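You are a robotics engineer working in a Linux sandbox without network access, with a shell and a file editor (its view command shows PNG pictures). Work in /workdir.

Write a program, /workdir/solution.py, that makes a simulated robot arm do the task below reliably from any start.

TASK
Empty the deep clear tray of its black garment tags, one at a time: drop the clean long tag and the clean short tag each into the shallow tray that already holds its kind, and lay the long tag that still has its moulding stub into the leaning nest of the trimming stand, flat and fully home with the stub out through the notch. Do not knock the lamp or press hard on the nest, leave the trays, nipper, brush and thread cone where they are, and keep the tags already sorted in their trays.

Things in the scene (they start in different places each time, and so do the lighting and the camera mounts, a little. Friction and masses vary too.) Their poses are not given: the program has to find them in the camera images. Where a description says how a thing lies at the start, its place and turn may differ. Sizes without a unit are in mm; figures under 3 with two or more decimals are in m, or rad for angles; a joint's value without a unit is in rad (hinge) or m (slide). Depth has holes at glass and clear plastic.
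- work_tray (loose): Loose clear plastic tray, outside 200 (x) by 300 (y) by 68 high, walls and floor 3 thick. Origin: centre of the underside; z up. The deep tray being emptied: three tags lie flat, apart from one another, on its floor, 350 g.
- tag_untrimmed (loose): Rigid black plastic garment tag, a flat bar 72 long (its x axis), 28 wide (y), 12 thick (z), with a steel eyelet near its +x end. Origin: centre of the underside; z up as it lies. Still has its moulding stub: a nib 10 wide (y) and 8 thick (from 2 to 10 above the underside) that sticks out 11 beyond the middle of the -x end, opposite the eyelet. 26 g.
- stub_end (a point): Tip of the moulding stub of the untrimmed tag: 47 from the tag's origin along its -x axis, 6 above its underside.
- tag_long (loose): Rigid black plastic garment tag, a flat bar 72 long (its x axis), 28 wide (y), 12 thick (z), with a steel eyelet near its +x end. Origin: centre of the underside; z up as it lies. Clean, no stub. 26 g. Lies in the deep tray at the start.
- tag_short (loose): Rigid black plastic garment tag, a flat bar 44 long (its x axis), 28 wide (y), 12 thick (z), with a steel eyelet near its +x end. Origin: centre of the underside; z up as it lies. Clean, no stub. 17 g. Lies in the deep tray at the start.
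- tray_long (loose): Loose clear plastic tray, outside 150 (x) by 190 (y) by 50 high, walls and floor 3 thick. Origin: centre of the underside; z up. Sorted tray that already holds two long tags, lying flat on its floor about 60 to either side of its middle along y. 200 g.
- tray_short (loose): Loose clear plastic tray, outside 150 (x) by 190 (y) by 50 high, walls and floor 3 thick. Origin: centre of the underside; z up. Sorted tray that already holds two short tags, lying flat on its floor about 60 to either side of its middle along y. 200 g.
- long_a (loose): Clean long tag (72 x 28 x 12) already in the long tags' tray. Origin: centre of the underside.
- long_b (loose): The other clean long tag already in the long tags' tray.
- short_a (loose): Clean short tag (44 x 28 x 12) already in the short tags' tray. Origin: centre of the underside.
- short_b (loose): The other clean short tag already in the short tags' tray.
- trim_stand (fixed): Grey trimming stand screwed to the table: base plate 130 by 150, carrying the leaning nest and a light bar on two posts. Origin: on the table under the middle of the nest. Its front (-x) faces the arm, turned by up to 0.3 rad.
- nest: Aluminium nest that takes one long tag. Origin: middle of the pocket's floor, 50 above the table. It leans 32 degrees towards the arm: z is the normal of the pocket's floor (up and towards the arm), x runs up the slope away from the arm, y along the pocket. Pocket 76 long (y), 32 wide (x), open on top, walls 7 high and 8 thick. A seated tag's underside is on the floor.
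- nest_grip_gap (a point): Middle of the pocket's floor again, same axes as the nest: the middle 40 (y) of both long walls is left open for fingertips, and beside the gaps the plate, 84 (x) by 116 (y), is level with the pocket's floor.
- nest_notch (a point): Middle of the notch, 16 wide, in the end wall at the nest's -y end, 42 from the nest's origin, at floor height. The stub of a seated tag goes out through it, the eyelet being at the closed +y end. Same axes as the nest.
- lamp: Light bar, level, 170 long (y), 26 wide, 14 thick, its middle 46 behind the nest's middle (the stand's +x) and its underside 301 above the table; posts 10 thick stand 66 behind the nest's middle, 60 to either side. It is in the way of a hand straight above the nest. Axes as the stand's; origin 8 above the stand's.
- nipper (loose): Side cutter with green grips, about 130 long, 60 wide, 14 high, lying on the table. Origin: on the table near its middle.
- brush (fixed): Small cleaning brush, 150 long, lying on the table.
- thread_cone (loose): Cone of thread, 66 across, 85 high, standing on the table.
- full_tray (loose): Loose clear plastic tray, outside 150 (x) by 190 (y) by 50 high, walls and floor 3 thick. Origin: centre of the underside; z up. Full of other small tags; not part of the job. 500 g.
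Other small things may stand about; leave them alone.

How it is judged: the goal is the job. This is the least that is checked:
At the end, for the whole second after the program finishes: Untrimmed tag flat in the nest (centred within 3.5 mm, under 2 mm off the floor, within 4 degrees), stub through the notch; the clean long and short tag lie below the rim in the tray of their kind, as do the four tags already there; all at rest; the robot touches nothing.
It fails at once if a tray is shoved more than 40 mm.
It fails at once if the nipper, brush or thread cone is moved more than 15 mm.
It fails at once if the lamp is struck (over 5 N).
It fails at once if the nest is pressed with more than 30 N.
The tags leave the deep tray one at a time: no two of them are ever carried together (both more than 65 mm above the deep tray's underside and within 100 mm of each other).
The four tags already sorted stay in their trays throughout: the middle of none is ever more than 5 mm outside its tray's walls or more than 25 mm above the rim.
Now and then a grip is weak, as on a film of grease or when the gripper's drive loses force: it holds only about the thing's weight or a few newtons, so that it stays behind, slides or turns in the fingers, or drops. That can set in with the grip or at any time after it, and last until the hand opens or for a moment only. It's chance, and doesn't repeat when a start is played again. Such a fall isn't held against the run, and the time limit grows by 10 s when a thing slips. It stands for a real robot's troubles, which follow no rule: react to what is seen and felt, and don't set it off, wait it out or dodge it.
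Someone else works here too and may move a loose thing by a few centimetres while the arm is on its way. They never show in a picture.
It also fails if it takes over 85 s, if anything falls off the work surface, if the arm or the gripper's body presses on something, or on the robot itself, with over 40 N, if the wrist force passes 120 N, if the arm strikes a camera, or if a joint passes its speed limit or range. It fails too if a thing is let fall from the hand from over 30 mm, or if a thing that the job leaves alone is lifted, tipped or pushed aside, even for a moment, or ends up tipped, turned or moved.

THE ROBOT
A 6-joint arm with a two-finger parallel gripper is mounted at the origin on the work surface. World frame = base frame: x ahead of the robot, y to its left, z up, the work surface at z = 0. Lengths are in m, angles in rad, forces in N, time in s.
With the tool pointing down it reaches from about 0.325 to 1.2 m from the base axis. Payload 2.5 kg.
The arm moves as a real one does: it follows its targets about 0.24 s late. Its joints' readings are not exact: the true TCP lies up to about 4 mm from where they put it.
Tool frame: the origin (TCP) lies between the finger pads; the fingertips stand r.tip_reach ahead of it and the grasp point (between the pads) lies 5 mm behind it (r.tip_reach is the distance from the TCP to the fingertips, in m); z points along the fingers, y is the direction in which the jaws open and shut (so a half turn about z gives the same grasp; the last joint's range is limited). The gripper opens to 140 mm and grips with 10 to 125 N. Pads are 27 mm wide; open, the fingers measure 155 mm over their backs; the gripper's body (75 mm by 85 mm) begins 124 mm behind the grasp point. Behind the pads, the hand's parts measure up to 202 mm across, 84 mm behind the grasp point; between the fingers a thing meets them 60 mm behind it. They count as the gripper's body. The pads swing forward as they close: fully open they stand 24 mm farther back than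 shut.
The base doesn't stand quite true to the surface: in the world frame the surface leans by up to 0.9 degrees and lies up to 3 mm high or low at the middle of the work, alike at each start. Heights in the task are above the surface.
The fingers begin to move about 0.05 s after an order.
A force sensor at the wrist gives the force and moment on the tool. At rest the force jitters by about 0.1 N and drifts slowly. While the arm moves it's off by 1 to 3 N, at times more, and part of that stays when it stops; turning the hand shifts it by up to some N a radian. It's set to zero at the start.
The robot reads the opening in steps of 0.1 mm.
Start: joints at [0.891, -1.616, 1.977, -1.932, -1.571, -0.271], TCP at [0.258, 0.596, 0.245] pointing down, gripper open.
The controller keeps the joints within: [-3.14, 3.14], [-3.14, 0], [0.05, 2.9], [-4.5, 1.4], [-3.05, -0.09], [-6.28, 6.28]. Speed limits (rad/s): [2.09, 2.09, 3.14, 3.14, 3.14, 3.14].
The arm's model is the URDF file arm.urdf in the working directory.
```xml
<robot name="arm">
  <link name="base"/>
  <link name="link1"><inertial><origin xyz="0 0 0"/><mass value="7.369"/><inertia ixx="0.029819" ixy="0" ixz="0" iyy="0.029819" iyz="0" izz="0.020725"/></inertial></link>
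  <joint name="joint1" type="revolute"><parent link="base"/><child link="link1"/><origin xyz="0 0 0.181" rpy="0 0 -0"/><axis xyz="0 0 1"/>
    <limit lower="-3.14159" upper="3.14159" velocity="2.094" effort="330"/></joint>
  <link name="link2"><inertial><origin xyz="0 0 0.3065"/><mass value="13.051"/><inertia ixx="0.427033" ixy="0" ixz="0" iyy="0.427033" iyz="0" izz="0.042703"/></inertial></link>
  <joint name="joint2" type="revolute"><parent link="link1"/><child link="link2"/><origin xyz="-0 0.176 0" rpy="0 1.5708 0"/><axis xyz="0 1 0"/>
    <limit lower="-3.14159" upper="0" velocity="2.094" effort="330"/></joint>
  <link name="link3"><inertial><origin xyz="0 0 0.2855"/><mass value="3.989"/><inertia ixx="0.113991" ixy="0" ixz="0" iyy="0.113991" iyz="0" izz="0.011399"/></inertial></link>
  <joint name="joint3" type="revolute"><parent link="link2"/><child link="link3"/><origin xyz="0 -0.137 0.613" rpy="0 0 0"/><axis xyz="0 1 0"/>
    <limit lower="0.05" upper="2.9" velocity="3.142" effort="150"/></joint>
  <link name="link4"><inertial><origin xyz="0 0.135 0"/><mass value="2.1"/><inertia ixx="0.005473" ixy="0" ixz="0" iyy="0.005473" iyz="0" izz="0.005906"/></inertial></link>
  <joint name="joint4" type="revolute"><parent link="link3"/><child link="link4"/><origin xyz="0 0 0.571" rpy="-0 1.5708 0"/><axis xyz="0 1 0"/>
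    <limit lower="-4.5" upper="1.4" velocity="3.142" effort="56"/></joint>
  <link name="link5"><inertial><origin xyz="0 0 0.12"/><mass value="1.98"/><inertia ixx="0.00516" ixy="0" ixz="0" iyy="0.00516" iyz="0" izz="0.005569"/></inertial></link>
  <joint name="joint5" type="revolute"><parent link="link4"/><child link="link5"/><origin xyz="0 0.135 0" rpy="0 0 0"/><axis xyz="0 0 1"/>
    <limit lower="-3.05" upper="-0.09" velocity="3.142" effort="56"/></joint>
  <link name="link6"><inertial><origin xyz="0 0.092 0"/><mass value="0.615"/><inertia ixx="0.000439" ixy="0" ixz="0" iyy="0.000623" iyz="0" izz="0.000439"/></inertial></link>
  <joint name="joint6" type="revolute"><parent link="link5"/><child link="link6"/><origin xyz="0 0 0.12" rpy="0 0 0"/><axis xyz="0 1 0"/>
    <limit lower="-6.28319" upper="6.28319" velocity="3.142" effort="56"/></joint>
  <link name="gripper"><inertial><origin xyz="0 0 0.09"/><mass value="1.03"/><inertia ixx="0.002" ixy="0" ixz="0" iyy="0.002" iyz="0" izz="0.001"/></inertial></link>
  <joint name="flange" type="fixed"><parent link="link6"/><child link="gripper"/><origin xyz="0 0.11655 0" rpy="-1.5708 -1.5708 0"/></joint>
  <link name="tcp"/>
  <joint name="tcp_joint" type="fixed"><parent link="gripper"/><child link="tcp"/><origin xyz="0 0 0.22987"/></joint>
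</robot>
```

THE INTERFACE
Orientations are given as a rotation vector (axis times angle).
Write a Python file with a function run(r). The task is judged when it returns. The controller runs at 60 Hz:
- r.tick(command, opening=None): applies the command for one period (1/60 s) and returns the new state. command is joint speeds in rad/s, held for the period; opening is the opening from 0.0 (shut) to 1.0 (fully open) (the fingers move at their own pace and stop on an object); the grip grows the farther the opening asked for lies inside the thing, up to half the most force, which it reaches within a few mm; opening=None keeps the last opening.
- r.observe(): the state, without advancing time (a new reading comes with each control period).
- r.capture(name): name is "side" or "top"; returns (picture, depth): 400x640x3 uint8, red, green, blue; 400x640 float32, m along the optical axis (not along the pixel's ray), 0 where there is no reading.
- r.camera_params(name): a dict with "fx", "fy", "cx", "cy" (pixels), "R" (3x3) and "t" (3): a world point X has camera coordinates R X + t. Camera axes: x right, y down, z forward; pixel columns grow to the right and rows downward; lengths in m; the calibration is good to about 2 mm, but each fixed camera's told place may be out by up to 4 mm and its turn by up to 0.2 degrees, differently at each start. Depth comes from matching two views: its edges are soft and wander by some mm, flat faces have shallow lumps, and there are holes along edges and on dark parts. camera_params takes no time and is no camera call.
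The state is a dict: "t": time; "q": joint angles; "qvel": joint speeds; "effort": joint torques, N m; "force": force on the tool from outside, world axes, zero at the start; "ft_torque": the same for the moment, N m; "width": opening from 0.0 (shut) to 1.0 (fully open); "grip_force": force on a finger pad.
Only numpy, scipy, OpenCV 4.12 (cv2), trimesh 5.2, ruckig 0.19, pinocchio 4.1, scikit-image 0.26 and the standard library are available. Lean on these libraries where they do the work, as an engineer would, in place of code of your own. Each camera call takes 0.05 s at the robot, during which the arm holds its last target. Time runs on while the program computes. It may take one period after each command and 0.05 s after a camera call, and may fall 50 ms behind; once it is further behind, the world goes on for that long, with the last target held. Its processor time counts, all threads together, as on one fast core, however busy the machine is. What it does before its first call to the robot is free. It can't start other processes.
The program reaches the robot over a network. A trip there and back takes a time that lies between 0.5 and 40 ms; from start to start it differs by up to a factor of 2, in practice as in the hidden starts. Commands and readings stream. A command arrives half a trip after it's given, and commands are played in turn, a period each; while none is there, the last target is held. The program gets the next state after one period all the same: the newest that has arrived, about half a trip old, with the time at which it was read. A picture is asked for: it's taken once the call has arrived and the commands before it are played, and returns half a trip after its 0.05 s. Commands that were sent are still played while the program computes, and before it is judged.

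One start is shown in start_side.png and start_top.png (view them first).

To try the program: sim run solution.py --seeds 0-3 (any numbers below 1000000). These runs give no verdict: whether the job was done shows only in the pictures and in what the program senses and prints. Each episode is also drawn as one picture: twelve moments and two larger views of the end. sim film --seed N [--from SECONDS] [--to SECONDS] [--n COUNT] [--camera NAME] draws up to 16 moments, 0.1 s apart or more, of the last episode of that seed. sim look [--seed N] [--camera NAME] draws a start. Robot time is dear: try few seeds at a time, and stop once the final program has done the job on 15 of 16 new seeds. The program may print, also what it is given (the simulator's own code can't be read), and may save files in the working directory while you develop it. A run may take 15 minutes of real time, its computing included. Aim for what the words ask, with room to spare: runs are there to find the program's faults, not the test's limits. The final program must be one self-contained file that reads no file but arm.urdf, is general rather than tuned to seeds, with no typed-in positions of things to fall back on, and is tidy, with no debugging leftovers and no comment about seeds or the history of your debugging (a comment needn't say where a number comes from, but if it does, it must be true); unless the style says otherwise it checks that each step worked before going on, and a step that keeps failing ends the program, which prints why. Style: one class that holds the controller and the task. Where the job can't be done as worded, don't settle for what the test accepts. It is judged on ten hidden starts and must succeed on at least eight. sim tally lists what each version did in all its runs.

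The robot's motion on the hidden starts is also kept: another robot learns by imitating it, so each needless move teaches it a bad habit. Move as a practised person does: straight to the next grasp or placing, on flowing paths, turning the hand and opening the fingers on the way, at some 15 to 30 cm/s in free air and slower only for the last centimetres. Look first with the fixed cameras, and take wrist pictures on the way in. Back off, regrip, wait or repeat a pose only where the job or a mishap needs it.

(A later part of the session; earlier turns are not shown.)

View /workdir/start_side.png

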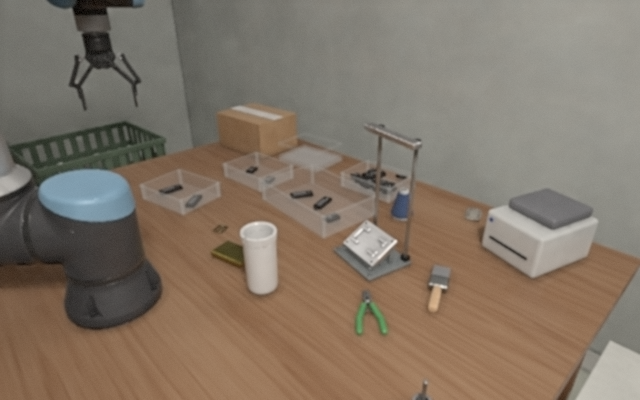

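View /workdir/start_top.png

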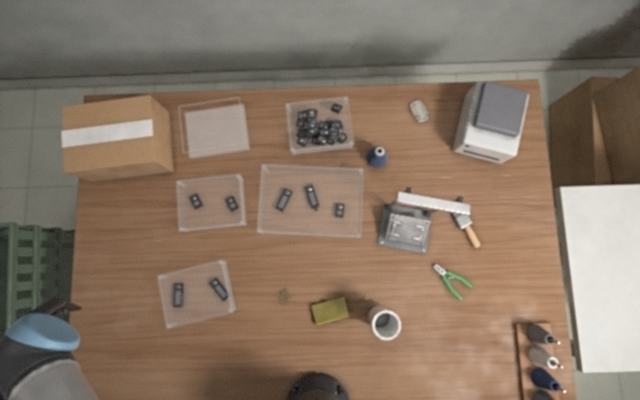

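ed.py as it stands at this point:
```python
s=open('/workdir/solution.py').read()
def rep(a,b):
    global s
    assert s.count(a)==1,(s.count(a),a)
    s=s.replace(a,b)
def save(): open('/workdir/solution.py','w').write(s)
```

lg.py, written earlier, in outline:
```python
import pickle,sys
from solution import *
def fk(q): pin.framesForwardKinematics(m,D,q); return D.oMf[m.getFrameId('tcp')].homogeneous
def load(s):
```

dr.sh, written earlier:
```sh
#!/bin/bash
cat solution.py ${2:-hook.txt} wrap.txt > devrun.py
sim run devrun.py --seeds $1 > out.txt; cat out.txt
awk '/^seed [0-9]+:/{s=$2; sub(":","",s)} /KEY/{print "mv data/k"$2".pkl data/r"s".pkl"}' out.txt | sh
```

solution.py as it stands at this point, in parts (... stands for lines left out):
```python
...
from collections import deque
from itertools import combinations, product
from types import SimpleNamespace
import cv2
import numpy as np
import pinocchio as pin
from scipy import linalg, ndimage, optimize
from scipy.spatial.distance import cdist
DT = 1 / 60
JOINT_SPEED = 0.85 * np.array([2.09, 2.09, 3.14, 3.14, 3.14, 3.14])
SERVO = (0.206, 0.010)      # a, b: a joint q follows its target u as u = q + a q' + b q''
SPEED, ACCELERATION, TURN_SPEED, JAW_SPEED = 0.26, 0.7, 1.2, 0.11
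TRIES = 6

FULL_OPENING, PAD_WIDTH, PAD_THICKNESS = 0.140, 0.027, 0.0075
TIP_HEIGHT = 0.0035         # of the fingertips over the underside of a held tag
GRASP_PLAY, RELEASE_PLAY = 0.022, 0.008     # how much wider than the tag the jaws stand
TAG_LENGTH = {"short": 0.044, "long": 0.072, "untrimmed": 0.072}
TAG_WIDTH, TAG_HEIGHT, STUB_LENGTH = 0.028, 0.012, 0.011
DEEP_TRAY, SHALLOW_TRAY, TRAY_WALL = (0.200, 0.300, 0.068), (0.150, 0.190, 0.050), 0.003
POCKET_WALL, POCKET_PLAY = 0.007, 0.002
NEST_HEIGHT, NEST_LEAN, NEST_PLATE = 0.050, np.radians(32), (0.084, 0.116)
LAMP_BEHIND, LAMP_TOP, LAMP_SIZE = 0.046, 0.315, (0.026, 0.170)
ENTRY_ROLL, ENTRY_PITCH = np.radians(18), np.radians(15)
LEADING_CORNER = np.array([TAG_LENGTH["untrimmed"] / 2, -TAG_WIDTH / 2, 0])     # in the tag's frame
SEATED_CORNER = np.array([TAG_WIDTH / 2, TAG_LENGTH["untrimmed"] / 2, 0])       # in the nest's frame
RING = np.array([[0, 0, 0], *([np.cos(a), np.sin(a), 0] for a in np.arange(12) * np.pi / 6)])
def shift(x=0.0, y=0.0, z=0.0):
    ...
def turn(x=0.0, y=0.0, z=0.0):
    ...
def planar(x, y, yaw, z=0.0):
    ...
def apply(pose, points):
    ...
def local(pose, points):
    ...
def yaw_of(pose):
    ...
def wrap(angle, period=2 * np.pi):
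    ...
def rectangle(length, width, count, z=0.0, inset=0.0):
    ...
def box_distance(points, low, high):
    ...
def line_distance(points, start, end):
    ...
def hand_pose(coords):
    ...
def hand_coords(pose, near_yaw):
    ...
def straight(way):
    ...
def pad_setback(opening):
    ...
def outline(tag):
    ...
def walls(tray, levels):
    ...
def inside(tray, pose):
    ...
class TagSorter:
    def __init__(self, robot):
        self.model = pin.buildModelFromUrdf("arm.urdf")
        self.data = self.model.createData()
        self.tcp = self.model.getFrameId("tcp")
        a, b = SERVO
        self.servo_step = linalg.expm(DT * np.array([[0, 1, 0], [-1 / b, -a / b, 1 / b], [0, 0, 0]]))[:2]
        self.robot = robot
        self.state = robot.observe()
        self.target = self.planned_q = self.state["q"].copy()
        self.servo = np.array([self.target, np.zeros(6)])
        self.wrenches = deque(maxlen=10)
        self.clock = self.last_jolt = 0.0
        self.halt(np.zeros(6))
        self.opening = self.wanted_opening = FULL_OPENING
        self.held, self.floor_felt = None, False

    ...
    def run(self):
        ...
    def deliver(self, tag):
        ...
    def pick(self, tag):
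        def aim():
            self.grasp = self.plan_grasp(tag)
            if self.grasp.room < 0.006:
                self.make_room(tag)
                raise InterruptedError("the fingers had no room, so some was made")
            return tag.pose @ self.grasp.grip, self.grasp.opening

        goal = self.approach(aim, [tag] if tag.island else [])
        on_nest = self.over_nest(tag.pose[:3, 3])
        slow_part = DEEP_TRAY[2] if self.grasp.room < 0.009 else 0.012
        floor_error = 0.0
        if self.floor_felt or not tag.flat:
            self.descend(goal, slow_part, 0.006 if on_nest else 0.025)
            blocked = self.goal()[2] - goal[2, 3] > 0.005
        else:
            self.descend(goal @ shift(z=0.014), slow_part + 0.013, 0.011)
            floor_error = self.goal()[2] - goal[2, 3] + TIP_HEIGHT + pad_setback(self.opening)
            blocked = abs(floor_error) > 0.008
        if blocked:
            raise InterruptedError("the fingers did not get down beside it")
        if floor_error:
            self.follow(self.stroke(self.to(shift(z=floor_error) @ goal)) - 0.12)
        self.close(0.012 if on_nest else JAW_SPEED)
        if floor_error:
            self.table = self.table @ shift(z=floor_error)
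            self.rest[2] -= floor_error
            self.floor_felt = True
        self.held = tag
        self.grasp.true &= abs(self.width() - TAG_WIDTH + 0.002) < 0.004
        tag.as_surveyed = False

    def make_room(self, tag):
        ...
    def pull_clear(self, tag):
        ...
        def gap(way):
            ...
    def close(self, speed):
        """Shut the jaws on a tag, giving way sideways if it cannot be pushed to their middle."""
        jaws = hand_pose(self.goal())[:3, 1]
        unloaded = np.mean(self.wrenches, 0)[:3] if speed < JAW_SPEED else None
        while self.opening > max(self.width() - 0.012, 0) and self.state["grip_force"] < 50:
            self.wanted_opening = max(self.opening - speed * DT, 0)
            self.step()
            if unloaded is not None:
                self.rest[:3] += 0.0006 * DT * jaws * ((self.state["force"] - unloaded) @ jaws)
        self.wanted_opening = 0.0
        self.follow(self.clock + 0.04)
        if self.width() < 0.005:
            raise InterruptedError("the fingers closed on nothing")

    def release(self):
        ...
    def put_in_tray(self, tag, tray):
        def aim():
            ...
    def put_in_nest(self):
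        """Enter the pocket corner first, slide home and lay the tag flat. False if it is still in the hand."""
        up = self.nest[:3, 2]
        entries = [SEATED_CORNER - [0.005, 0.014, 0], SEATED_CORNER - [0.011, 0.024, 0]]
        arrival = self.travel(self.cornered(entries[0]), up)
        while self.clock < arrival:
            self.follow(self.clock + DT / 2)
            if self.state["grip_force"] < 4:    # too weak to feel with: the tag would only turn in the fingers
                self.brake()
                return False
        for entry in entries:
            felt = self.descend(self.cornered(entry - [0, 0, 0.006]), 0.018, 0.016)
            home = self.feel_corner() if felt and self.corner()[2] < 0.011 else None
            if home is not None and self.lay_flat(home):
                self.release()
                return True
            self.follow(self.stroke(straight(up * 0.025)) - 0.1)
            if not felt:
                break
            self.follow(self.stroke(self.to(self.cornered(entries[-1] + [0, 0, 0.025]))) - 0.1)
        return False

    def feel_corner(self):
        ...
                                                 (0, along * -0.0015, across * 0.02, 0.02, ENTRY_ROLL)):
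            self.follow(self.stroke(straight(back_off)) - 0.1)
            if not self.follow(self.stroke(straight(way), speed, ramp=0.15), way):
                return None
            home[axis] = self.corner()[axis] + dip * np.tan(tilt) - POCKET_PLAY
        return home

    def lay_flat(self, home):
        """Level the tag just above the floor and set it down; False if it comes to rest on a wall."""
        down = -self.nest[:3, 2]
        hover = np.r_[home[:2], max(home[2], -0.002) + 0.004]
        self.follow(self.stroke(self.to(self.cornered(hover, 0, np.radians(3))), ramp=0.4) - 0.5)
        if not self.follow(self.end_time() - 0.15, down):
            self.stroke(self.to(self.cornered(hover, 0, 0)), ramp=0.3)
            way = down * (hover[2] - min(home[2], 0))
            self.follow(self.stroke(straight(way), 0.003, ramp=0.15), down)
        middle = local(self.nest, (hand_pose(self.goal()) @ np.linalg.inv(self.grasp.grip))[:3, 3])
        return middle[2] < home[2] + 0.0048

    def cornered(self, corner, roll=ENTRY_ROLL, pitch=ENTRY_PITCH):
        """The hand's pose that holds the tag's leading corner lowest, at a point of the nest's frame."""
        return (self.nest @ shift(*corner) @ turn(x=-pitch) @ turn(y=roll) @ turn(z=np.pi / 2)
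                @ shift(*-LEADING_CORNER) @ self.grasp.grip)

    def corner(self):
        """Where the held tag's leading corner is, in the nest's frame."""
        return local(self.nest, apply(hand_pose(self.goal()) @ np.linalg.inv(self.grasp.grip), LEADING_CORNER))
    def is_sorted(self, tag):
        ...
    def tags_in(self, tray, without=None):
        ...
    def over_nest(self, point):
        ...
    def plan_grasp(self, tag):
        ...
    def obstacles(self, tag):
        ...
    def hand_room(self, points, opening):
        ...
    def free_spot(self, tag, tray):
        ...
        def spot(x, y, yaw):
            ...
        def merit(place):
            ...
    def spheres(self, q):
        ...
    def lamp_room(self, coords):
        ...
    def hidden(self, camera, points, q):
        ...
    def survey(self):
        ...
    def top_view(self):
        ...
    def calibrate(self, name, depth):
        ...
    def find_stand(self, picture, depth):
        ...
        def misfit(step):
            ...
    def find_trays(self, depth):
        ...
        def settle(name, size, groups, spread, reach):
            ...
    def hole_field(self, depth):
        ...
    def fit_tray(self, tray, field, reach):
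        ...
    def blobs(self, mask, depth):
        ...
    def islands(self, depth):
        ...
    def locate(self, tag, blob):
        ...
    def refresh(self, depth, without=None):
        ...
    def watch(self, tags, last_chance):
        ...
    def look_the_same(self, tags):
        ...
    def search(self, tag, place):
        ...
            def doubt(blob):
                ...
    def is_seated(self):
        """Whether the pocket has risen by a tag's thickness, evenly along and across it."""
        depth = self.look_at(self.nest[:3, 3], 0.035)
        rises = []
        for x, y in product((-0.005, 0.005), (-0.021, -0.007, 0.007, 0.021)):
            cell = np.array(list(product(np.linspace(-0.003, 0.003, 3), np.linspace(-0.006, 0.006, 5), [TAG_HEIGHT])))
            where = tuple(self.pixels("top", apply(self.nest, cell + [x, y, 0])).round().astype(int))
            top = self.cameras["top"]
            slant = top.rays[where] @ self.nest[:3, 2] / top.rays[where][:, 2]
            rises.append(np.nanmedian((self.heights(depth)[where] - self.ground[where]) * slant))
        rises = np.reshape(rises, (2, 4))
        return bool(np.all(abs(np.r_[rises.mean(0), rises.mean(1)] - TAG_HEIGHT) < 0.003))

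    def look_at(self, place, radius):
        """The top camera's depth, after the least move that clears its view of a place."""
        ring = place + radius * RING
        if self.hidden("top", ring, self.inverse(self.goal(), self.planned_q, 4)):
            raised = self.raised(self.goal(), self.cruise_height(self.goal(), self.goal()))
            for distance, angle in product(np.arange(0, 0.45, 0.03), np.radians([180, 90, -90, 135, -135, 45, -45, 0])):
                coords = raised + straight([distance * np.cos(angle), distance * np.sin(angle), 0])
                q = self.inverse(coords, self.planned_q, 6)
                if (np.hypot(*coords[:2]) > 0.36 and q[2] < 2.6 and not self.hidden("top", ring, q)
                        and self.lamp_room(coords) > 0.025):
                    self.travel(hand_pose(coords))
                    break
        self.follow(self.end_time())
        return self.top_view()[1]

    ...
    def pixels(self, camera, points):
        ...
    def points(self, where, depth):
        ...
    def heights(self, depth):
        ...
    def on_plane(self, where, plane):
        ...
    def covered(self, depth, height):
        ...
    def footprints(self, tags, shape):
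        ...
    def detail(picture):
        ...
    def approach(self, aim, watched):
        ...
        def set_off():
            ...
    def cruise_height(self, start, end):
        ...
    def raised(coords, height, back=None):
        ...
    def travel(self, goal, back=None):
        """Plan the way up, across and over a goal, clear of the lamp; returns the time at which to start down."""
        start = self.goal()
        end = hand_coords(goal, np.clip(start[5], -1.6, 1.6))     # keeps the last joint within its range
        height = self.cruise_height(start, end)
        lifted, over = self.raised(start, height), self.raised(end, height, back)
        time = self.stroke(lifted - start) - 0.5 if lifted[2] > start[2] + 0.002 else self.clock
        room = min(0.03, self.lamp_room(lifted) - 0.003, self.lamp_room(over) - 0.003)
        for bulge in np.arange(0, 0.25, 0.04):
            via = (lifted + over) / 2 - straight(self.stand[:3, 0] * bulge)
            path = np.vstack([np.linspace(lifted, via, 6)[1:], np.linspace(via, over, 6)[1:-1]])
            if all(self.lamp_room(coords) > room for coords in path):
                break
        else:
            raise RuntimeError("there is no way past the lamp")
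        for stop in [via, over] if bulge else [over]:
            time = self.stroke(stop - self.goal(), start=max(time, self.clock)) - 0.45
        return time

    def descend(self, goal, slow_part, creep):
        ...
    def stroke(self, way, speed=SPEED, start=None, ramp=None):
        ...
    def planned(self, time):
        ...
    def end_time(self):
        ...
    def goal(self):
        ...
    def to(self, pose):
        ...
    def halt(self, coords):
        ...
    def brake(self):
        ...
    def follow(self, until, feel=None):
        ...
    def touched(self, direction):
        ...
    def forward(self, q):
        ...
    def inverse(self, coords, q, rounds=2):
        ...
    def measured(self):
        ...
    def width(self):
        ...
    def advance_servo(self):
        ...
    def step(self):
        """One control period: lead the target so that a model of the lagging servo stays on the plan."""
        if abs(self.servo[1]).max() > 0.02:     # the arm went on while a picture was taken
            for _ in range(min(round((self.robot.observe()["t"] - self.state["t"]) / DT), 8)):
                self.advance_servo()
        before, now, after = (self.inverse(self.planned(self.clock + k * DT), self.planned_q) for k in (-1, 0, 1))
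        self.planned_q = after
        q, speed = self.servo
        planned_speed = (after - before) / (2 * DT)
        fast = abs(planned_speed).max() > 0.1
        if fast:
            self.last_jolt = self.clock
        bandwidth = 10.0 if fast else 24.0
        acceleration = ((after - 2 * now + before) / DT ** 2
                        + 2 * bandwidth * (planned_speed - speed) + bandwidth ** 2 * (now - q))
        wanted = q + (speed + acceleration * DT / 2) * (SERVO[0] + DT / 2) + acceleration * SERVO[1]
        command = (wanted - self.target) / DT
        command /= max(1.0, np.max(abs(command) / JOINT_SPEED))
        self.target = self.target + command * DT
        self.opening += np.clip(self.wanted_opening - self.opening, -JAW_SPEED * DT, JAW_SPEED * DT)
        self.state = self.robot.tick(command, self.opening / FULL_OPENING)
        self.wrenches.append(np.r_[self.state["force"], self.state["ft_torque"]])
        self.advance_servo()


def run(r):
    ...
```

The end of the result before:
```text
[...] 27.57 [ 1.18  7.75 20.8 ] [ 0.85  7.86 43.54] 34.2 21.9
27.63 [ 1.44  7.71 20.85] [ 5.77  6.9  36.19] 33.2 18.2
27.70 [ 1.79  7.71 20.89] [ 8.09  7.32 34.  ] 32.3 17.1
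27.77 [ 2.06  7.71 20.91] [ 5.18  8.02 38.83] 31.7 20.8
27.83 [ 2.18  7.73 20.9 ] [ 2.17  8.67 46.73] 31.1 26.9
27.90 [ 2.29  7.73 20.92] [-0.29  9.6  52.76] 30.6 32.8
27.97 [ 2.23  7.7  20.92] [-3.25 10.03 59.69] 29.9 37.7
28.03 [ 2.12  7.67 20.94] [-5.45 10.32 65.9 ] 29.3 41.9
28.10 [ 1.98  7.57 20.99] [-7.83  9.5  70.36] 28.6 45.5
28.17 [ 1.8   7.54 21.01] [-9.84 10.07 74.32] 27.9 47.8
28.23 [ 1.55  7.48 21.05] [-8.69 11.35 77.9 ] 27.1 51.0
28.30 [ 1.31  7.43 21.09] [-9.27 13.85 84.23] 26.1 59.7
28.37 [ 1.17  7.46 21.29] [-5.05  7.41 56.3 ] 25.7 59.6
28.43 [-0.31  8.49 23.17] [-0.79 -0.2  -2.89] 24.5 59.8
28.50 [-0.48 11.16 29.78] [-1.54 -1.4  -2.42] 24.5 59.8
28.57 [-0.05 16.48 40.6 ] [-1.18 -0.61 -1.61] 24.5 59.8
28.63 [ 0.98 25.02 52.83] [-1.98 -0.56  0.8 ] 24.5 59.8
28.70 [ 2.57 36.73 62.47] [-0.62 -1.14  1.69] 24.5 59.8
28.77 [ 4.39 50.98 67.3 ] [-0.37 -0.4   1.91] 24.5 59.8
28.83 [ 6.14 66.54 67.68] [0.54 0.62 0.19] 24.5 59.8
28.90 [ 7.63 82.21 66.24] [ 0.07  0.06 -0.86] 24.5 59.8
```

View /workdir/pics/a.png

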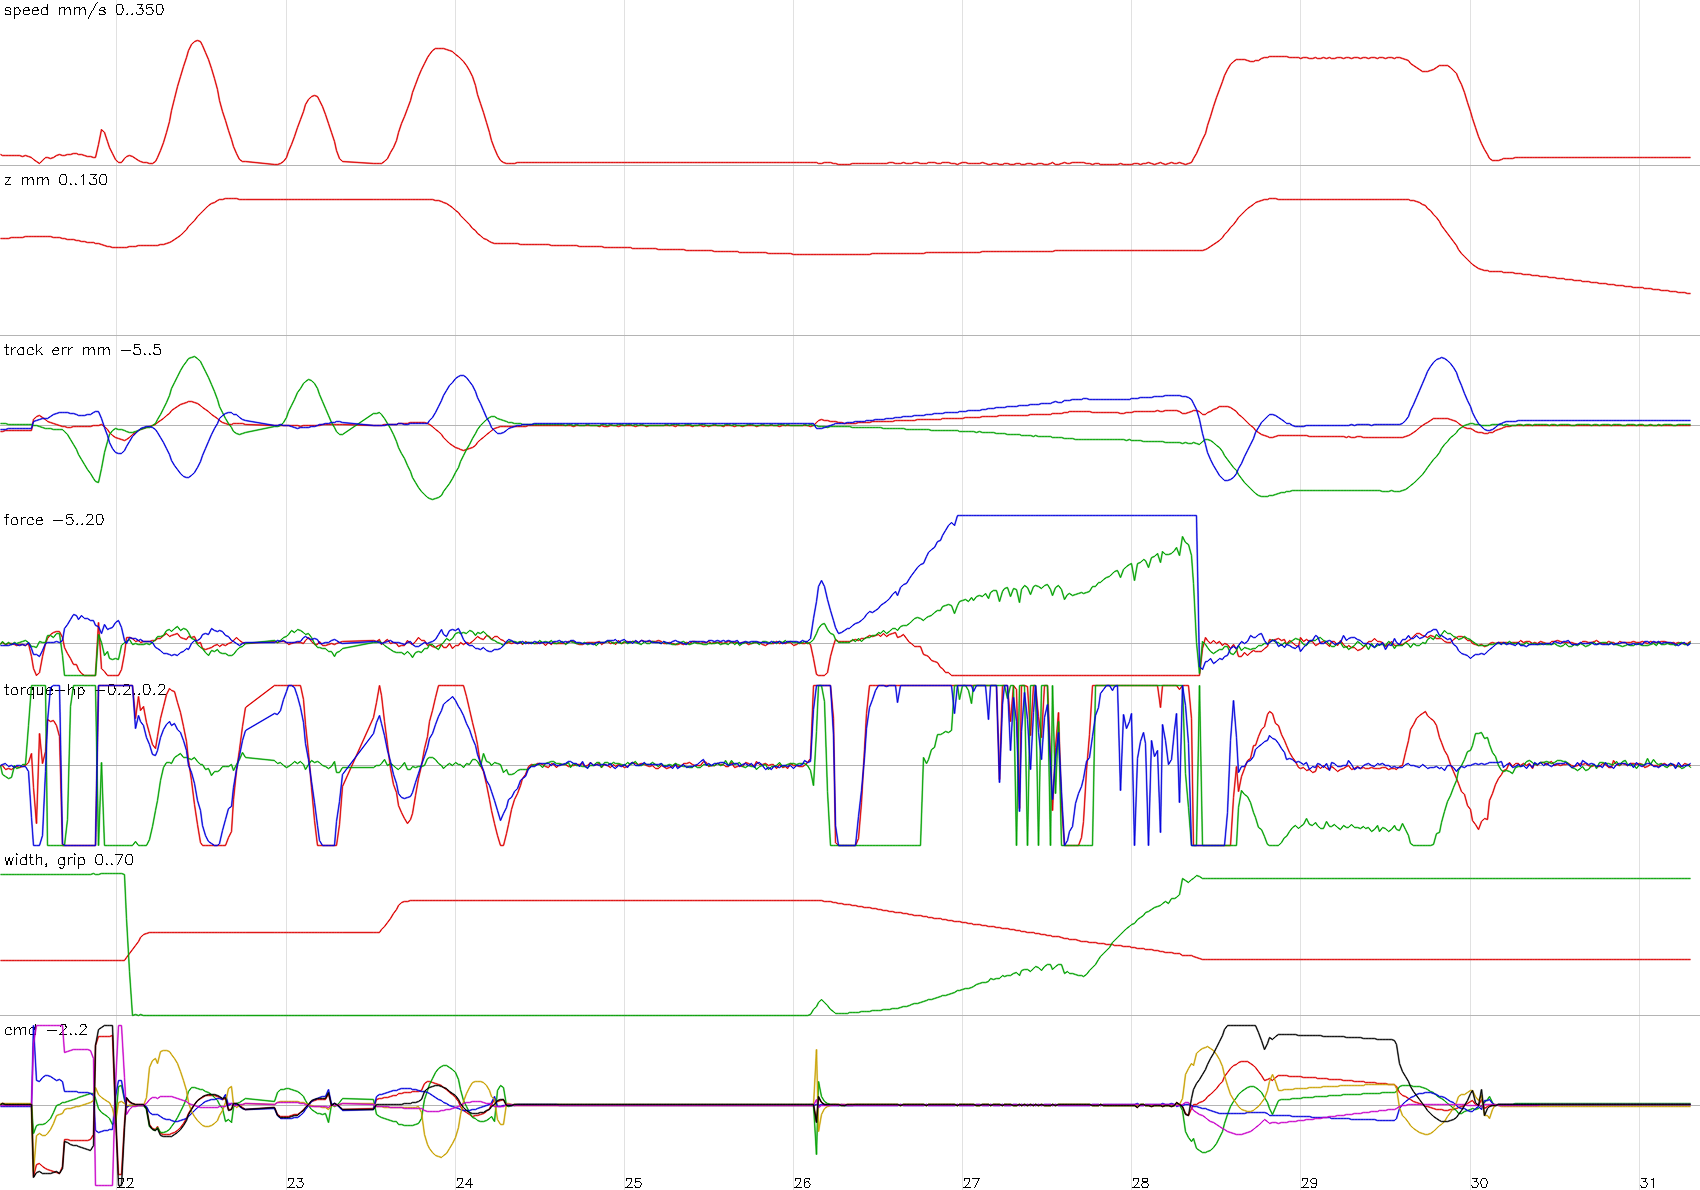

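```bash
cd /workdir; python3 - <<'E'
from ed import *
rep("""            self.descend(goal, slow_part, 0.006 if on_nest else 0.025)
            blocked = self.goal()[2] - goal[2, 3] > 0.005
        else:
            self.descend(goal @ shift(z=0.014), slow_part + 0.013, 0.011)
            floor_error = self.goal()[2] - goal[2, 3] + TIP_HEIGHT + pad_setback(self.opening)
            blocked = abs(floor_error) > 0.008
        if blocked:
            raise InterruptedError("the fingers did not get down beside it")
        if floor_error:
            self.follow(self.stroke(self.to(shift(z=floor_error) @ goal)) - 0.12)
        self.close(0.012 if on_nest else JAW_SPEED)
""","""            felt, rise = self.descend(goal, slow_part, 0.005 if on_nest else 0.025), swing + 0.001
            blocked = self.goal()[2] - goal[2, 3] > 0.005
        else:
            felt, rise = self.descend(goal @ shift(z=0.014), slow_part + 0.013, 0.011), swing + TIP_HEIGHT
            floor_error = self.goal()[2] + rise - goal[2, 3]
            blocked = abs(floor_error) > 0.009
        if blocked:
            raise InterruptedError("the fingers did not get down beside it")
        if felt:
            self.follow(self.stroke(straight(-goal[:3, 2] * rise)) - 0.12)
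        self.close(0.012 if on_nest else JAW_SPEED)
""")
rep("""        floor_error = 0.0
""","""        swing = pad_setback(self.grasp.opening) - pad_setback(self.grasp.span)
        floor_error = 0.0
""")
rep('''        """Shut the jaws on a tag, giving way sideways if it cannot be pushed to their middle."""
        jaws = hand_pose(self.goal())[:3, 1]
        unloaded = np.mean(self.wrenches, 0)[:3] if speed < JAW_SPEED else None
        while self.opening > max(self.width() - 0.012, 0) and self.state["grip_force"] < 50:
            self.wanted_opening = max(self.opening - speed * DT, 0)
            self.step()
            if unloaded is not None:
                self.rest[:3] += 0.0006 * DT * jaws * ((self.state["force"] - unloaded) @ jaws)
''','''        """Shut the jaws on a tag. Closing slowly, the hand gives way to a tag that cannot move."""
        yielding = speed < JAW_SPEED
        if yielding:
            self.follow(self.end_time() + 0.15)
        axes, unloaded = hand_pose(self.goal())[:3, :3], np.mean(self.wrenches, 0)[:3]
        while self.opening > max(self.width() - 0.012, 0) and self.state["grip_force"] < 50:
            self.wanted_opening = max(self.opening - speed * DT, 0)
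            self.step()
            if yielding:
                self.rest[:3] += DT * axes @ ([0.0003, 0.0006, 0.0002] * ((self.state["force"] - unloaded) @ axes))
''')
rep("""        time = self.stroke(lifted - start) - 0.5 if lifted[2] > start[2] + 0.002 else self.clock
""","""        time = self.clock
        if lifted[2] > start[2] + 0.002:
            time = max(self.stroke(lifted - start) - 0.5, self.clock + 0.2)
""")
rep("""        for entry in entries:
            felt =""","""        for entry in entries:
            if entry is not entries[0]:
                self.follow(self.stroke(self.to(self.cornered(entry + [0, 0, 0.025]))) - 0.1)
            felt =""")
rep("""            self.follow(self.stroke(self.to(self.cornered(entries[-1] + [0, 0, 0.025]))) - 0.1)
""","")
a=s.index("        rises = []"); b=s.index("    def look_at")
import ed
ed.s=ed.s[:ed.s.index("        rises = []")]+'''        spots = np.array(list(product(np.linspace(-0.008, 0.008, 6), np.linspace(-0.027, 0.027, 20), [TAG_HEIGHT])))
        where = tuple(self.pixels("top", apply(self.nest, spots)).round().astype(int))
        rays = self.cameras["top"].rays[where]
        rise = (self.heights(depth)[where] - self.ground[where]) * (rays @ self.nest[:3, 2]) / rays[:, 2]
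        in_view = np.isfinite(rise) & (abs(self.ground[where] - NEST_HEIGHT) < 0.02)    # the lamp may hide a part
        x, y = spots[:, 0], spots[:, 1]
        parts = [part & in_view for part in (x < 0, x > 0, y < -0.01, abs(y) < 0.01, y > 0.01)]
        errors = [np.median(rise[part]) - TAG_HEIGHT for part in parts if part.sum() > 8]
        return len(errors) >= 3 and np.abs(errors).max() < 0.003

'''+ed.s[ed.s.index("    def look_at"):]
save()
E
cp hook.txt hookC.txt; cat >> hookC.txt <<'E'

Base=Dev
class Dev(Base):
    n=0; fake=False
    def step(s):
        super().step()
        if s.fake and s.held: s.state=dict(s.state,grip_force=60.)
    def release(s):
        if s.fake: s.state=dict(s.state,grip_force=2.)
        s.fake=False; super().release()
    def put_in_nest(s):
        s.n+=1
        if s.n==1: s.opening=s.wanted_opening=.02785; s.fake=True
        return super().put_in_nest()
E
for v in D:0.3 E:-0.3; do cp hook.txt hook${v%:*}.txt; cat >> hook${v%:*}.txt <<E

Base=Dev
class Dev(Base):
    n=0
    def put_in_nest(s):
        s.n+=1; g=s.grasp.grip
        if s.n==1: s.grasp.grip=shift(z=.008)@turn(y=${v#*:})@shift(z=-.008)@g
        r=super().put_in_nest(); s.grasp.grip=g; return r
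E
done
F='KEY\|drawn,\|printed'; ./dr.sh 21 hookB.txt | grep -v "$F"; ./dr.sh 24 hookC.txt | grep -v "$F"; ./dr.sh 25 hookD.txt | grep -v "$F"; ./dr.sh 26 hookE.txt | grep -v "$F"
```

```text
seed 21: ran (44.99 s, 0.17 s of it while the program computed)
  peaks (forces smoothed over 0.04 s; joint_speed as a share of its limit): {'wrist_N': 32.2, 'joint_speed': 0.57}
      [21.5] home [-0.52 -0.98  0.55]
      [21.5] MISLAY
    22.9 s, untrimmed tag: not seated in the nest
      [23.5] locate untrimmed [   1.22 -377.89   46.62] yaw -1.55 flat False [74.16 34.73  5.57]
      [23.5] grasp untrimmed False room 58 span 28 [ 0.    0.   17.09] flat False
    33.2 s, untrimmed tag: laid back in the deep tray for a better grasp
      [40.6] home [-0.91 -1.33  0.55]
      [42.2] flat True 1.7 grip 61
    Done after 43.0 s: both clean tags are seen in their trays, the third in the nest.
      [43.0] nestF 34
1 run
seed 24: ran (40.04 s, 0.13 s of it while the program computed)
  peaks (forces smoothed over 0.04 s; joint_speed as a share of its limit): {'wrist_N': 17.29, 'joint_speed': 0.55}
      [20.5] nest given up, grip 60.0 width 27.9
    23.0 s, untrimmed tag: laid back in the deep tray for a better grasp
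    27.3 s, untrimmed tag: it slipped out of the fingers
      [34.8] home [  5.15 -10.08  -1.58]
      [37.0] flat True -0.0 grip 61
    Done after 38.1 s: both clean tags are seen in their trays, the third in the nest.
      [38.1] nestF 10
1 run
seed 25: ran (41.09 s, 0.19 s of it while the program computed)
  peaks (forces smoothed over 0.04 s; joint_speed as a share of its limit): {'wrist_N': 18.82, 'joint_speed': 0.47}
      [22.8] home [6.68 0.45 9.69]
      [24.4] flat True 2.2 grip 62
    25.4 s, untrimmed tag: not seated in the nest
      [26.0] locate untrimmed [-132.33 -508.92   -3.  ] yaw -1.54 flat True [81.88 28.18  2.82]
      [26.0] grasp untrimmed False room 6 span 28 [24.    0.   17.09] flat True
    29.9 s, untrimmed tag: the fingers had no room, so some was made
      [36.5] home [ 3.33  5.09 -3.03]
      [38.3] flat True 2.2 grip 62
    Done after 39.1 s: both clean tags are seen in their trays, the third in the nest.
      [39.1] nestF 19
1 run
seed 26: ran (55.53 s, 0.17 s of it while the program computed)
  peaks (forces smoothed over 0.04 s; joint_speed as a share of its limit): {'wrist_N': 27.58, 'joint_speed': 0.53}
      [8.5] grasp short False room 12 span 28 [-10.     0.    17.09] flat True
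      [23.4] nest given up, grip 61.1 width 24.1
    26.4 s, untrimmed tag: laid back in the deep tray for a better grasp
      [34.8] home [ 6.76 -3.41 -1.59]
      [35.7] flat False 3.8 grip 66
      [39.2] home None
      [39.5] nest given up, grip 64.8 width 22.5
    42.0 s, untrimmed tag: laid back in the deep tray for a better grasp
      [50.4] home [ 6.78 -3.44 -1.58]
      [52.6] flat True 0.0 grip 20
    Done after 53.6 s: both clean tags are seen in their trays, the third in the nest.
      [53.6] nestF 37
1 run
```

```bash
cd /workdir; python3 - <<'E'
from lg import *
for s,w in ((21,None),(26,(34.7,36.1)),(26,(36.5,39.6)),(26,(50.3,52.8))):
    d=load(s);N=d['nest'];L=d['log'];print(s,w)
    for i,l in enumerate(L):
        p=local(N,l['T'][:3,3]);f=N[:3,:3].T@l['force']
        if (w is None and np.linalg.norm(p)<.06 and np.linalg.norm(f)>14 and i%2==0) or (w and w[0]<l['t']<w[1] and (i%8==0 or (np.linalg.norm(f)>5 and i%2==0))):
            b=N[:3,:3].T@-l['T'][:3,2]
            print('%.2f'%l['t'],p*1e3,np.degrees(b[:2]),f,N[:3,:3].T@l['ft_torque'],'%.1f %.1f'%(l['width']*140,l['grip_force']))
E
```

```text
21 None
21.72 [ 3.6   5.11 29.92] [12.17  9.41] [ -0.17 -17.7    4.71] [-6.46  1.15  1.25] 24.1 61.6
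21.75 [ 3.09  4.8  29.33] [10.37  7.93] [ -0.16 -23.73   5.21] [-8.54  1.36  1.41] 24.1 61.6
21.78 [ 2.62  4.47 28.83] [8.5  6.46] [ -0.77 -28.45   5.17] [-10.24   1.56   1.35] 24.1 61.6
21.82 [ 2.22  4.18 28.4 ] [6.6  5.01] [ -1.5  -32.49   4.92] [-11.6    1.72   1.15] 24.1 61.7
21.85 [ 1.84  4.01 28.  ] [4.69 3.59] [ -1.42 -33.6    4.4 ] [-12.35   1.88   0.82] 24.1 61.7
26 (34.7, 36.1)
34.76 [13.3   2.33 29.56] [17.72 14.09] [-1.5   0.19  0.28] [ 0.43  1.13 -0.37] 24.1 61.3
34.79 [13.74  2.37 29.53] [17.74 14.09] [-5.2  -1.5   0.79] [ 0.04  2.47 -0.45] 24.1 61.4
34.89 [13.24  2.3  29.43] [17.53 13.95] [-0.51  0.37 -0.35] [ 0.46  0.73 -0.32] 24.1 61.5
35.02 [12.42  1.82 28.39] [15.43 12.56] [-0.35  0.03 -0.33] [ 0.4   1.02 -0.29] 24.1 61.5
35.16 [10.8   0.53 26.2 ] [10.62  9.47] [-0.48  0.7   0.08] [ 0.36  1.05 -0.21] 27.3 12.6
35.29 [ 8.56 -1.14 23.6 ] [4.84 5.9 ] [-0.71 -0.87  0.24] [ 0.14  1.18 -0.11] 27.9 2.0
35.42 [ 6.77 -2.26 21.75] [1.07 3.6 ] [-1.16 -0.46  0.02] [ 0.02  1.37 -0.06] 27.9 1.7
35.56 [ 6.36 -2.63 21.14] [0.06 2.92] [-1.04 -0.19  2.4 ] [ 0.03  1.5  -0.03] 22.5 65.0
35.66 [ 6.66 -2.78 20.67] [0.03 2.44] [-0.57 -0.05  5.34] [-0.01  1.54 -0.03] 22.5 65.2
35.69 [ 6.75 -2.93 20.47] [0.02 2.18] [-3.51  6.49 27.43] [ 2.1   2.6  -0.09] 22.6 67.5
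35.73 [ 6.97 -3.26 20.39] [0.01 1.92] [-3.71  7.56 34.85] [ 2.63  2.68 -0.07] 22.6 68.4
35.83 [ 6.63 -3.04 23.61] [0.03 2.15] [-0.29  0.83 -2.31] [ 0.15  1.3  -0.03] 22.5 64.8
35.96 [ 6.57 -2.61 40.1 ] [0.04 2.28] [0.65 0.4  1.66] [ 0.08  1.27 -0.03] 22.5 64.8
36.09 [ 6.66 -3.36 46.1 ] [0.34 2.57] [-0.65 -0.42 -0.32] [ 0.02  1.36 -0.03] 22.5 64.8
26 (36.5, 39.6)
36.62 [ -4.77 -17.09  53.93] [17.59 13.99] [ 0.47  0.53 -0.39] [ 0.53  0.47 -0.31] 22.5 64.8
36.76 [ -4.68 -17.41  46.22] [17.64 14.1 ] [ 0.41  0.05 -0.38] [ 0.5   0.47 -0.3 ] 22.5 64.8
36.89 [ -5.24 -17.26  41.34] [17.72 14.06] [-0.12  0.16  0.05] [ 0.48  0.52 -0.3 ] 22.5 64.8
37.02 [ -5.09 -17.4   39.46] [17.71 14.1 ] [-0.25 -0.48  0.09] [ 0.49  0.52 -0.31] 22.5 64.8
37.16 [ -5.07 -17.43  37.35] [17.71 14.1 ] [-0.19  0.39 -0.27] [ 0.48  0.52 -0.31] 22.5 64.8
37.29 [ -5.08 -17.42  35.21] [17.71 14.1 ] [-0.45  0.42  0.06] [ 0.48  0.52 -0.31] 22.5 64.8
37.42 [ -5.07 -17.43  33.09] [17.71 14.1 ] [-0.22 -0.06 -0.39] [ 0.49  0.52 -0.3 ] 22.5 64.8
37.56 [ -5.08 -17.57  31.44] [17.71 14.11] [-0.25 -0.28  1.68] [ 0.28  0.79 -0.28] 22.5 65.0
37.69 [ -5.12 -17.4   33.8 ] [17.72 14.09] [-0.41 -0.19 -0.1 ] [ 0.47  0.54 -0.31] 22.5 64.8
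37.83 [ -5.05 -15.64  34.22] [17.71 14.1 ] [-0.25 -0.27 -0.59] [ 0.48  0.51 -0.3 ] 22.5 64.8
37.96 [ -4.94 -12.63  34.42] [17.71 14.15] [-1.57 -8.56  0.7 ] [-2.54  1.1   0.65] 22.5 64.7
38.09 [ -5.06 -14.01  34.26] [17.71 14.11] [-0.55 -0.32 -0.64] [ 0.48  0.52 -0.31] 22.5 64.8
38.23 [ -4.37 -14.72  34.18] [17.72 14.1 ] [-0.79 -0.05 -0.45] [ 0.49  0.56 -0.32] 22.5 64.8
38.36 [ -1.65 -14.78  34.2 ] [17.72 14.1 ] [-0.47  0.23 -0.34] [ 0.48  0.51 -0.3 ] 22.5 64.8
38.49 [  1.01 -14.78  34.2 ] [17.72 14.1 ] [-0.68  0.01 -0.34] [ 0.49  0.53 -0.31] 22.5 64.8
38.62 [  3.67 -14.78  34.2 ] [17.72 14.1 ] [-0.35 -0.08 -0.41] [ 0.48  0.53 -0.32] 22.5 64.8
38.76 [  6.33 -14.78  34.2 ] [17.72 14.1 ] [-0.28  0.18 -0.35] [ 0.49  0.52 -0.31] 22.5 64.8
38.89 [  9.   -14.78  34.19] [17.72 14.1 ] [-0.36  0.25  0.13] [ 0.48  0.53 -0.31] 22.5 64.8
39.02 [ 11.66 -14.77  34.2 ] [17.72 14.1 ] [-0.42  0.24 -0.44] [ 0.49  0.53 -0.3 ] 22.5 64.8
39.16 [ 14.28 -14.79  34.2 ] [17.71 14.1 ] [-0.05  0.12 -0.45] [ 0.49  0.48 -0.3 ] 22.5 64.8
39.29 [ 14.9  -14.81  34.23] [17.71 14.1 ] [-0.06  0.07 -0.88] [ 0.51  0.52 -0.31] 22.5 64.8
39.42 [ 14.46 -14.57  41.15] [17.76 14.05] [-0.85 -0.11 -1.33] [ 0.55  0.47 -0.31] 22.5 64.8
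39.56 [ 15.   -14.81  57.32] [17.7  14.11] [-0.46 -0.18  1.22] [ 0.43  0.61 -0.3 ] 22.5 64.8
26 (50.3, 52.8)
50.39 [13.02  2.3  29.58] [17.71 14.1 ] [-0.3  -0.33 -0.42] [ 0.49  0.55 -0.32] 24.1 61.4
50.52 [13.35  2.27 29.5 ] [17.62 14.02] [-0.55  0.26  0.06] [ 0.46  0.77 -0.33] 24.1 61.5
50.66 [12.57  1.9  28.61] [15.84 12.84] [-0.3   1.24  0.13] [ 0.43  0.98 -0.3 ] 24.1 61.5
50.79 [11.07  0.68 26.55] [11.34  9.93] [-1.28  0.69 -0.18] [ 0.33  1.14 -0.23] 24.1 61.5
50.92 [ 8.87 -0.98 23.92] [5.5 6.3] [-0.23  0.01  0.05] [ 0.15  1.14 -0.12] 24.1 61.5
51.06 [ 6.93 -2.19 21.91] [1.38 3.79] [-1.19 -0.59 -0.11] [ 0.03  1.37 -0.07] 24.1 61.5
51.19 [ 6.35 -2.56 21.17] [0.07 2.96] [-0.59  0.09 -0.38] [ 0.08  1.35 -0.05] 24.1 61.5
51.33 [ 6.62 -2.64 20.44] [0.03 2.29] [0.22 0.57 0.16] [ 0.1   1.27 -0.02] 24.1 61.5
51.46 [ 6.74 -3.06 19.28] [0.01 1.  ] [-0.48  0.04 -0.35] [0.   1.28 0.01] 24.1 61.5
51.59 [ 6.81 -3.51 18.39] [0.   0.13] [ 0.01 -0.14 -0.16] [-0.06  1.28  0.03] 26.6 21.6
51.73 [ 6.81 -3.46 17.89] [0.   0.01] [-0.04  0.13 -0.05] [-0.01  1.28  0.03] 26.7 19.8
51.86 [ 6.76 -3.42 17.46] [ 0. -0.] [-0.19  0.02 -0.13] [-0.02  1.28  0.03] 26.7 19.8
51.99 [ 6.75 -3.42 17.06] [ 0. -0.] [-0.09  0.33 -0.43] [-0.02  1.28  0.02] 26.7 19.8
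52.12 [ 6.75 -3.42 16.66] [ 0. -0.] [-0.09  0.2  -0.38] [-0.01  1.28  0.03] 26.7 19.8
52.26 [ 6.76 -3.42 16.26] [ 0. -0.] [0.16 0.03 0.04] [-0.02  1.27  0.03] 26.7 19.8
52.39 [ 6.76 -3.43 15.86] [ 0. -0.] [-0.01  0.13 -0.22] [-0.02  1.27  0.03] 26.7 19.8
52.52 [ 6.75 -3.41 15.5 ] [ 0. -0.] [-0.29  0.27 -0.3 ] [-0.02  1.28  0.02] 26.7 19.8
52.66 [ 6.75 -3.41 15.48] [ 0. -0.] [-0.1   0.16 -0.02] [-0.02  1.28  0.02] 26.2 30.6
52.79 [ 6.78 -3.43 15.5 ] [ 0. -0.] [ 0.04 -0.06  0.03] [-0.02  1.23  0.03] 34.7 0.0
```

```bash
cd /workdir; python3 - <<'E'
from ed import *
import ed
a=ed.s.index("    def lay_flat"); b=ed.s.index("    def cornered")
ed.s=ed.s[:a]+'''    def lay_flat(self, home):
        """Level the tag just above the floor and set it down; False if it comes to rest on a wall."""
        down = -self.nest[:3, 2]
        self.opening = self.wanted_opening = LIGHT_GRIP
        hover = np.r_[home[:2], max(home[2], -0.002) + 0.004]
        self.follow(self.stroke(self.to(self.cornered(hover, 0, np.radians(3))), ramp=0.4) - 0.5)
        if not self.follow(self.end_time() - 0.1, down):
            self.follow(self.stroke(self.to(self.cornered([*home[:2], min(home[2], 0)], 0, 0)), 0.004, ramp=0.15), down)
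        middle = local(self.nest, (hand_pose(self.goal()) @ np.linalg.inv(self.grasp.grip))[:3, 3])
        if middle[2] < home[2] + 0.005 or self.weakest < FEEBLE_GRIP:      # a feeble grip lets it slide in early
            return True
        self.wanted_opening = 0.0
        return False

'''+ed.s[b:]
rep("""            if self.state["grip_force"] < 4:    # too weak to feel with: the tag would only turn in the fingers
""","""            if self.weakest < FEEBLE_GRIP:
""")
rep("self.corner()[2] < 0.011","self.corner()[2] < 0.006")
rep("""            if not felt:
                break""","""            if not felt or self.weakest < FEEBLE_GRIP:
                break""")
rep("        self.held = tag\n","        self.held, self.weakest = tag, np.inf\n")
rep("""        self.held, self.floor_felt = None, False
""","""        self.held, self.weakest, self.floor_felt = None, np.inf, False
""")
rep("""        self.wrenches.append(np.r_""","""        self.weakest = min(self.weakest, self.state["grip_force"])
        self.wrenches.append(np.r_""")
rep("""DEEP_TRAY, SHALLOW""","""LIGHT_GRIP = TAG_WIDTH - 0.0008     # an opening that grips with some 10 N: the tag slides rather than press hard
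FEEBLE_GRIP = 4.0           # N: below this a tag may shift in the fingers
DEEP_TRAY, SHALLOW""")
save()
E
cp hook.txt hookF.txt; cat >> hookF.txt <<'E'

Base=Dev
class Dev(Base):
    ft=0; n=0
    def step(s):
        if s.ft>0:
            s.ft-=1
            if 1<=s.ft<26: s.opening=s.wanted_opening=.02797
            if s.ft==0: s.opening=s.wanted_opening=LIGHT_GRIP
        super().step()
    def lay_flat(s,h):
        s.n+=1
        if s.n==1: s.ft=45
        return super().lay_flat(h)
E
cat > sv.txt <<'E'

class Dev(TagSorter):
    def run(s):
        s.survey(); o=[]
        for k in ('long','short','untrimmed'):
            g=s.grasp=s.plan_grasp(s.todo[k]); o.append('%s%.0f'%('T' if g.true else 'F',g.room*1e3))
            if k!='untrimmed':
                p=s.free_spot(s.todo[k],s.trays[k]); pts=np.vstack([outline(t) for t in s.tags_in(s.trays[k])])
                pad=np.array([.0135,.0255,1]); b=np.array([TAG_LENGTH[k]/2,.014,1]); o.append('put%.0f'%(1e3*min(box_distance(local(p,pts),-pad,pad).min(),box_distance(local(p,pts),-b,b).min())))
        s.travel(s.todo['untrimmed'].pose@g.grip); s.halt(hand_coords(s.todo['untrimmed'].pose@g.grip,0)); s.travel(s.cornered(SEATED_CORNER),s.nest[:3,2])
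        room=min(s.lamp_room(s.planned(t)) for t in np.linspace(0,s.end_time(),25))
        B=sorted((b for b in s.islands(s.top_view()[1]) if not b.short and inside(s.trays['deep'],b.pose)),key=lambda b:b.length)
        print('S',*o,'strokes',len(s.plan)//2,'lamp %.0f'%(room*1e3),'z %.0f'%(s.goal()[2]*1e3),'stand %.2f %.2f %.2f'%(*s.stand[:2,3],yaw_of(s.stand)),'len/taper',*['%.1f/%.1f'%(b.length*1e3,b.taper*1e3) for b in B])
E
F='KEY\|drawn,\|printed'; ./dr.sh 26,24 | grep -v "$F"; ./dr.sh 27 hookF.txt | grep -v "$F"; ./dr.sh 100-139 sv.txt | grep  "^    S\|Stopp\|Error\|stopped"
```

```text
seed 26: ran (29.64 s, 0.14 s of it while the program computed)
  peaks (forces smoothed over 0.04 s; joint_speed as a share of its limit): {'wrist_N': 14.42, 'joint_speed': 0.48}
      [8.5] grasp short False room 12 span 28 [-10.     0.    17.09] flat True
      [24.4] home [ 6.46 -3.82 -1.59]
      [26.7] flat True -0.0 grip 11
    Done after 27.7 s: both clean tags are seen in their trays, the third in the nest.
      [27.7] nestF 10
seed 24: ran (26.52 s, 0.15 s of it while the program computed)
  peaks (forces smoothed over 0.04 s; joint_speed as a share of its limit): {'wrist_N': 17.29, 'joint_speed': 0.55}
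      [21.1] home [  5.48 -11.39  -1.05]
      [23.4] flat True -0.0 grip 11
    Done after 24.6 s: both clean tags are seen in their trays, the third in the nest.
      [24.6] nestF 13
2 run
seed 27: ran (29.22 s, 0.12 s of it while the program computed)
  peaks (forces smoothed over 0.04 s; joint_speed as a share of its limit): {'wrist_N': 15.02, 'joint_speed': 0.43}
      [24.2] home [-1.57  8.24  0.28]
      [26.3] flat True 0.7 grip 9
    Done after 27.3 s: both clean tags are seen in their trays, the third in the nest.
      [27.3] nestF 10
1 run
    S T24 put15 T12 put14 T12 strokes 2 lamp 38 z 110 stand 0.56 -0.37 -0.06 len/taper 71.9/0.2 78.4/4.7
    S T12 put17 T35 put14 T12 strokes 3 lamp 37 z 110 stand 0.49 -0.44 -0.24 len/taper 72.0/0.1 78.7/3.8
    S T37 put23 T12 put17 T12 strokes 2 lamp 41 z 110 stand 0.56 -0.30 -0.07 len/taper 72.7/1.7 78.8/4.7
    S T38 put17 T12 put14 T12 strokes 3 lamp 37 z 110 stand 0.58 -0.31 0.05 len/taper 73.4/0.7 77.6/4.5
    S T12 put15 T37 put17 T12 strokes 3 lamp 40 z 110 stand 0.52 -0.39 -0.09 len/taper 72.8/0.7 78.4/4.2
    S T12 put20 T12 put15 T37 strokes 2 lamp 35 z 110 stand 0.52 -0.30 -0.11 len/taper 72.1/0.5 77.6/4.2
    S T12 put14 T12 put14 T33 strokes 2 lamp 35 z 110 stand 0.53 -0.34 -0.23 len/taper 72.6/0.5 78.1/4.2
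    S T12 put16 T36 put15 T12 strokes 3 lamp 35 z 110 stand 0.45 -0.37 -0.08 len/taper 73.0/0.1 77.9/3.5
    S T12 put16 T35 put15 T12 strokes 3 lamp 16 z 110 stand 0.46 -0.37 0.06 len/taper 72.7/0.0 80.2/3.8
    S T12 put12 T37 put15 T12 strokes 2 lamp 41 z 110 stand 0.57 -0.37 -0.04 len/taper 72.5/0.3 76.7/4.4
    S T39 put13 T12 put14 T12 strokes 3 lamp -2 z 110 stand 0.55 -0.40 0.25 len/taper 72.7/0.1 77.3/4.0
    S T12 put19 T38 put15 T12 strokes 2 lamp 33 z 110 stand 0.57 -0.27 0.02 len/taper 72.5/0.0 78.5/3.5
    S T27 put16 T12 put20 T12 strokes 2 lamp 43 z 110 stand 0.60 -0.35 -0.15 len/taper 72.5/0.4 77.7/4.9
    S T31 put15 T12 put15 T12 strokes 2 lamp 46 z 110 stand 0.54 -0.39 0.05 len/taper 72.4/0.7 77.3/5.7
    S T30 put15 T12 put15 T12 strokes 2 lamp 39 z 110 stand 0.49 -0.43 -0.22 len/taper 71.4/0.1 77.3/4.4
    S T12 put14 T12 put19 T33 strokes 3 lamp 38 z 110 stand 0.48 -0.28 -0.05 len/taper 74.7/0.1 77.9/4.3
    S T12 put16 T32 put15 T12 strokes 3 lamp 3 z 111 stand 0.56 -0.37 0.26 len/taper 73.7/0.1 78.5/4.2
    S T12 put11 T43 put15 T12 strokes 2 lamp 39 z 110 stand 0.61 -0.33 0.11 len/taper 72.4/0.1 78.4/3.9
    S T12 put16 T29 put14 T12 strokes 2 lamp 38 z 110 stand 0.58 -0.34 -0.29 len/taper 73.5/0.5 78.5/3.8
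    S T12 put16 T12 put16 T39 strokes 3 lamp 31 z 110 stand 0.47 -0.31 -0.21 len/taper 73.3/0.2 77.7/4.9
    S T12 put19 T32 put16 T12 strokes 3 lamp 27 z 110 stand 0.45 -0.43 0.24 len/taper 72.9/0.1 76.9/4.0
    S T12 put14 T40 put19 T12 strokes 2 lamp 30 z 110 stand 0.49 -0.41 -0.22 len/taper 73.3/0.1 78.6/4.4
    S T38 put15 T12 put17 T12 strokes 2 lamp 39 z 110 stand 0.45 -0.41 -0.20 len/taper 72.1/0.6 78.0/3.3
    S T12 put15 T12 put18 T35 strokes 3 lamp 19 z 110 stand 0.43 -0.38 -0.11 len/taper 71.5/0.1 76.3/4.6
    S T32 put16 T12 put15 T12 strokes 3 lamp 34 z 110 stand 0.52 -0.31 -0.17 len/taper 72.5/0.5 77.9/3.9
    S T37 put18 T12 put15 T12 strokes 2 lamp 40 z 110 stand 0.46 -0.32 -0.23 len/taper 71.9/0.3 77.7/4.2
    S T12 put15 T12 put13 T44 strokes 3 lamp 30 z 110 stand 0.48 -0.35 0.16 len/taper 72.1/0.0 77.2/4.2
    S T12 put19 T12 put17 T35 strokes 3 lamp 31 z 110 stand 0.51 -0.33 -0.06 len/taper 72.4/0.3 78.1/3.9
    S T12 put15 T12 put16 T28 strokes 3 lamp 38 z 110 stand 0.49 -0.41 0.15 len/taper 72.2/0.0 77.6/4.3
    S T12 put14 T12 put19 T33 strokes 3 lamp 33 z 110 stand 0.42 -0.35 -0.16 len/taper 73.0/1.1 77.3/4.2
    S T12 put15 T35 put14 T12 strokes 3 lamp 31 z 110 stand 0.47 -0.38 -0.17 len/taper 73.2/0.6 77.5/4.5
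    S T34 put18 T12 put14 T12 strokes 3 lamp 38 z 110 stand 0.44 -0.40 -0.16 len/taper 72.7/0.2 78.7/3.5
    S T12 put20 T30 put21 T12 strokes 3 lamp 35 z 110 stand 0.56 -0.31 0.27 len/taper 72.1/0.1 77.1/5.0
    S T35 put17 T12 put14 T12 strokes 3 lamp 18 z 110 stand 0.52 -0.36 0.30 len/taper 72.4/0.5 77.4/4.5
    S T38 put15 T12 put15 T12 strokes 3 lamp 31 z 110 stand 0.51 -0.38 -0.21 len/taper 72.9/0.4 79.1/4.9
    S T39 put18 T12 put16 T12 strokes 3 lamp 39 z 110 stand 0.56 -0.26 0.10 len/taper 74.3/0.1 79.1/5.1
    S T30 put15 T12 put15 T12 strokes 3 lamp 38 z 110 stand 0.44 -0.31 -0.08 len/taper 71.2/0.4 78.4/4.0
    S T12 put15 T35 put18 T12 strokes 3 lamp 28 z 110 stand 0.47 -0.42 0.29 len/taper 72.5/0.2 76.8/4.9
    S T12 put13 T35 put17 T12 strokes 2 lamp 0 z 110 stand 0.52 -0.41 0.09 len/taper 73.1/0.3 78.1/4.9
    S F9 put7 T0 put17 F12 strokes 3 lamp 35 z 110 stand 0.52 -0.31 0.03 len/taper 73.7/0.5 74.0/0.2
```

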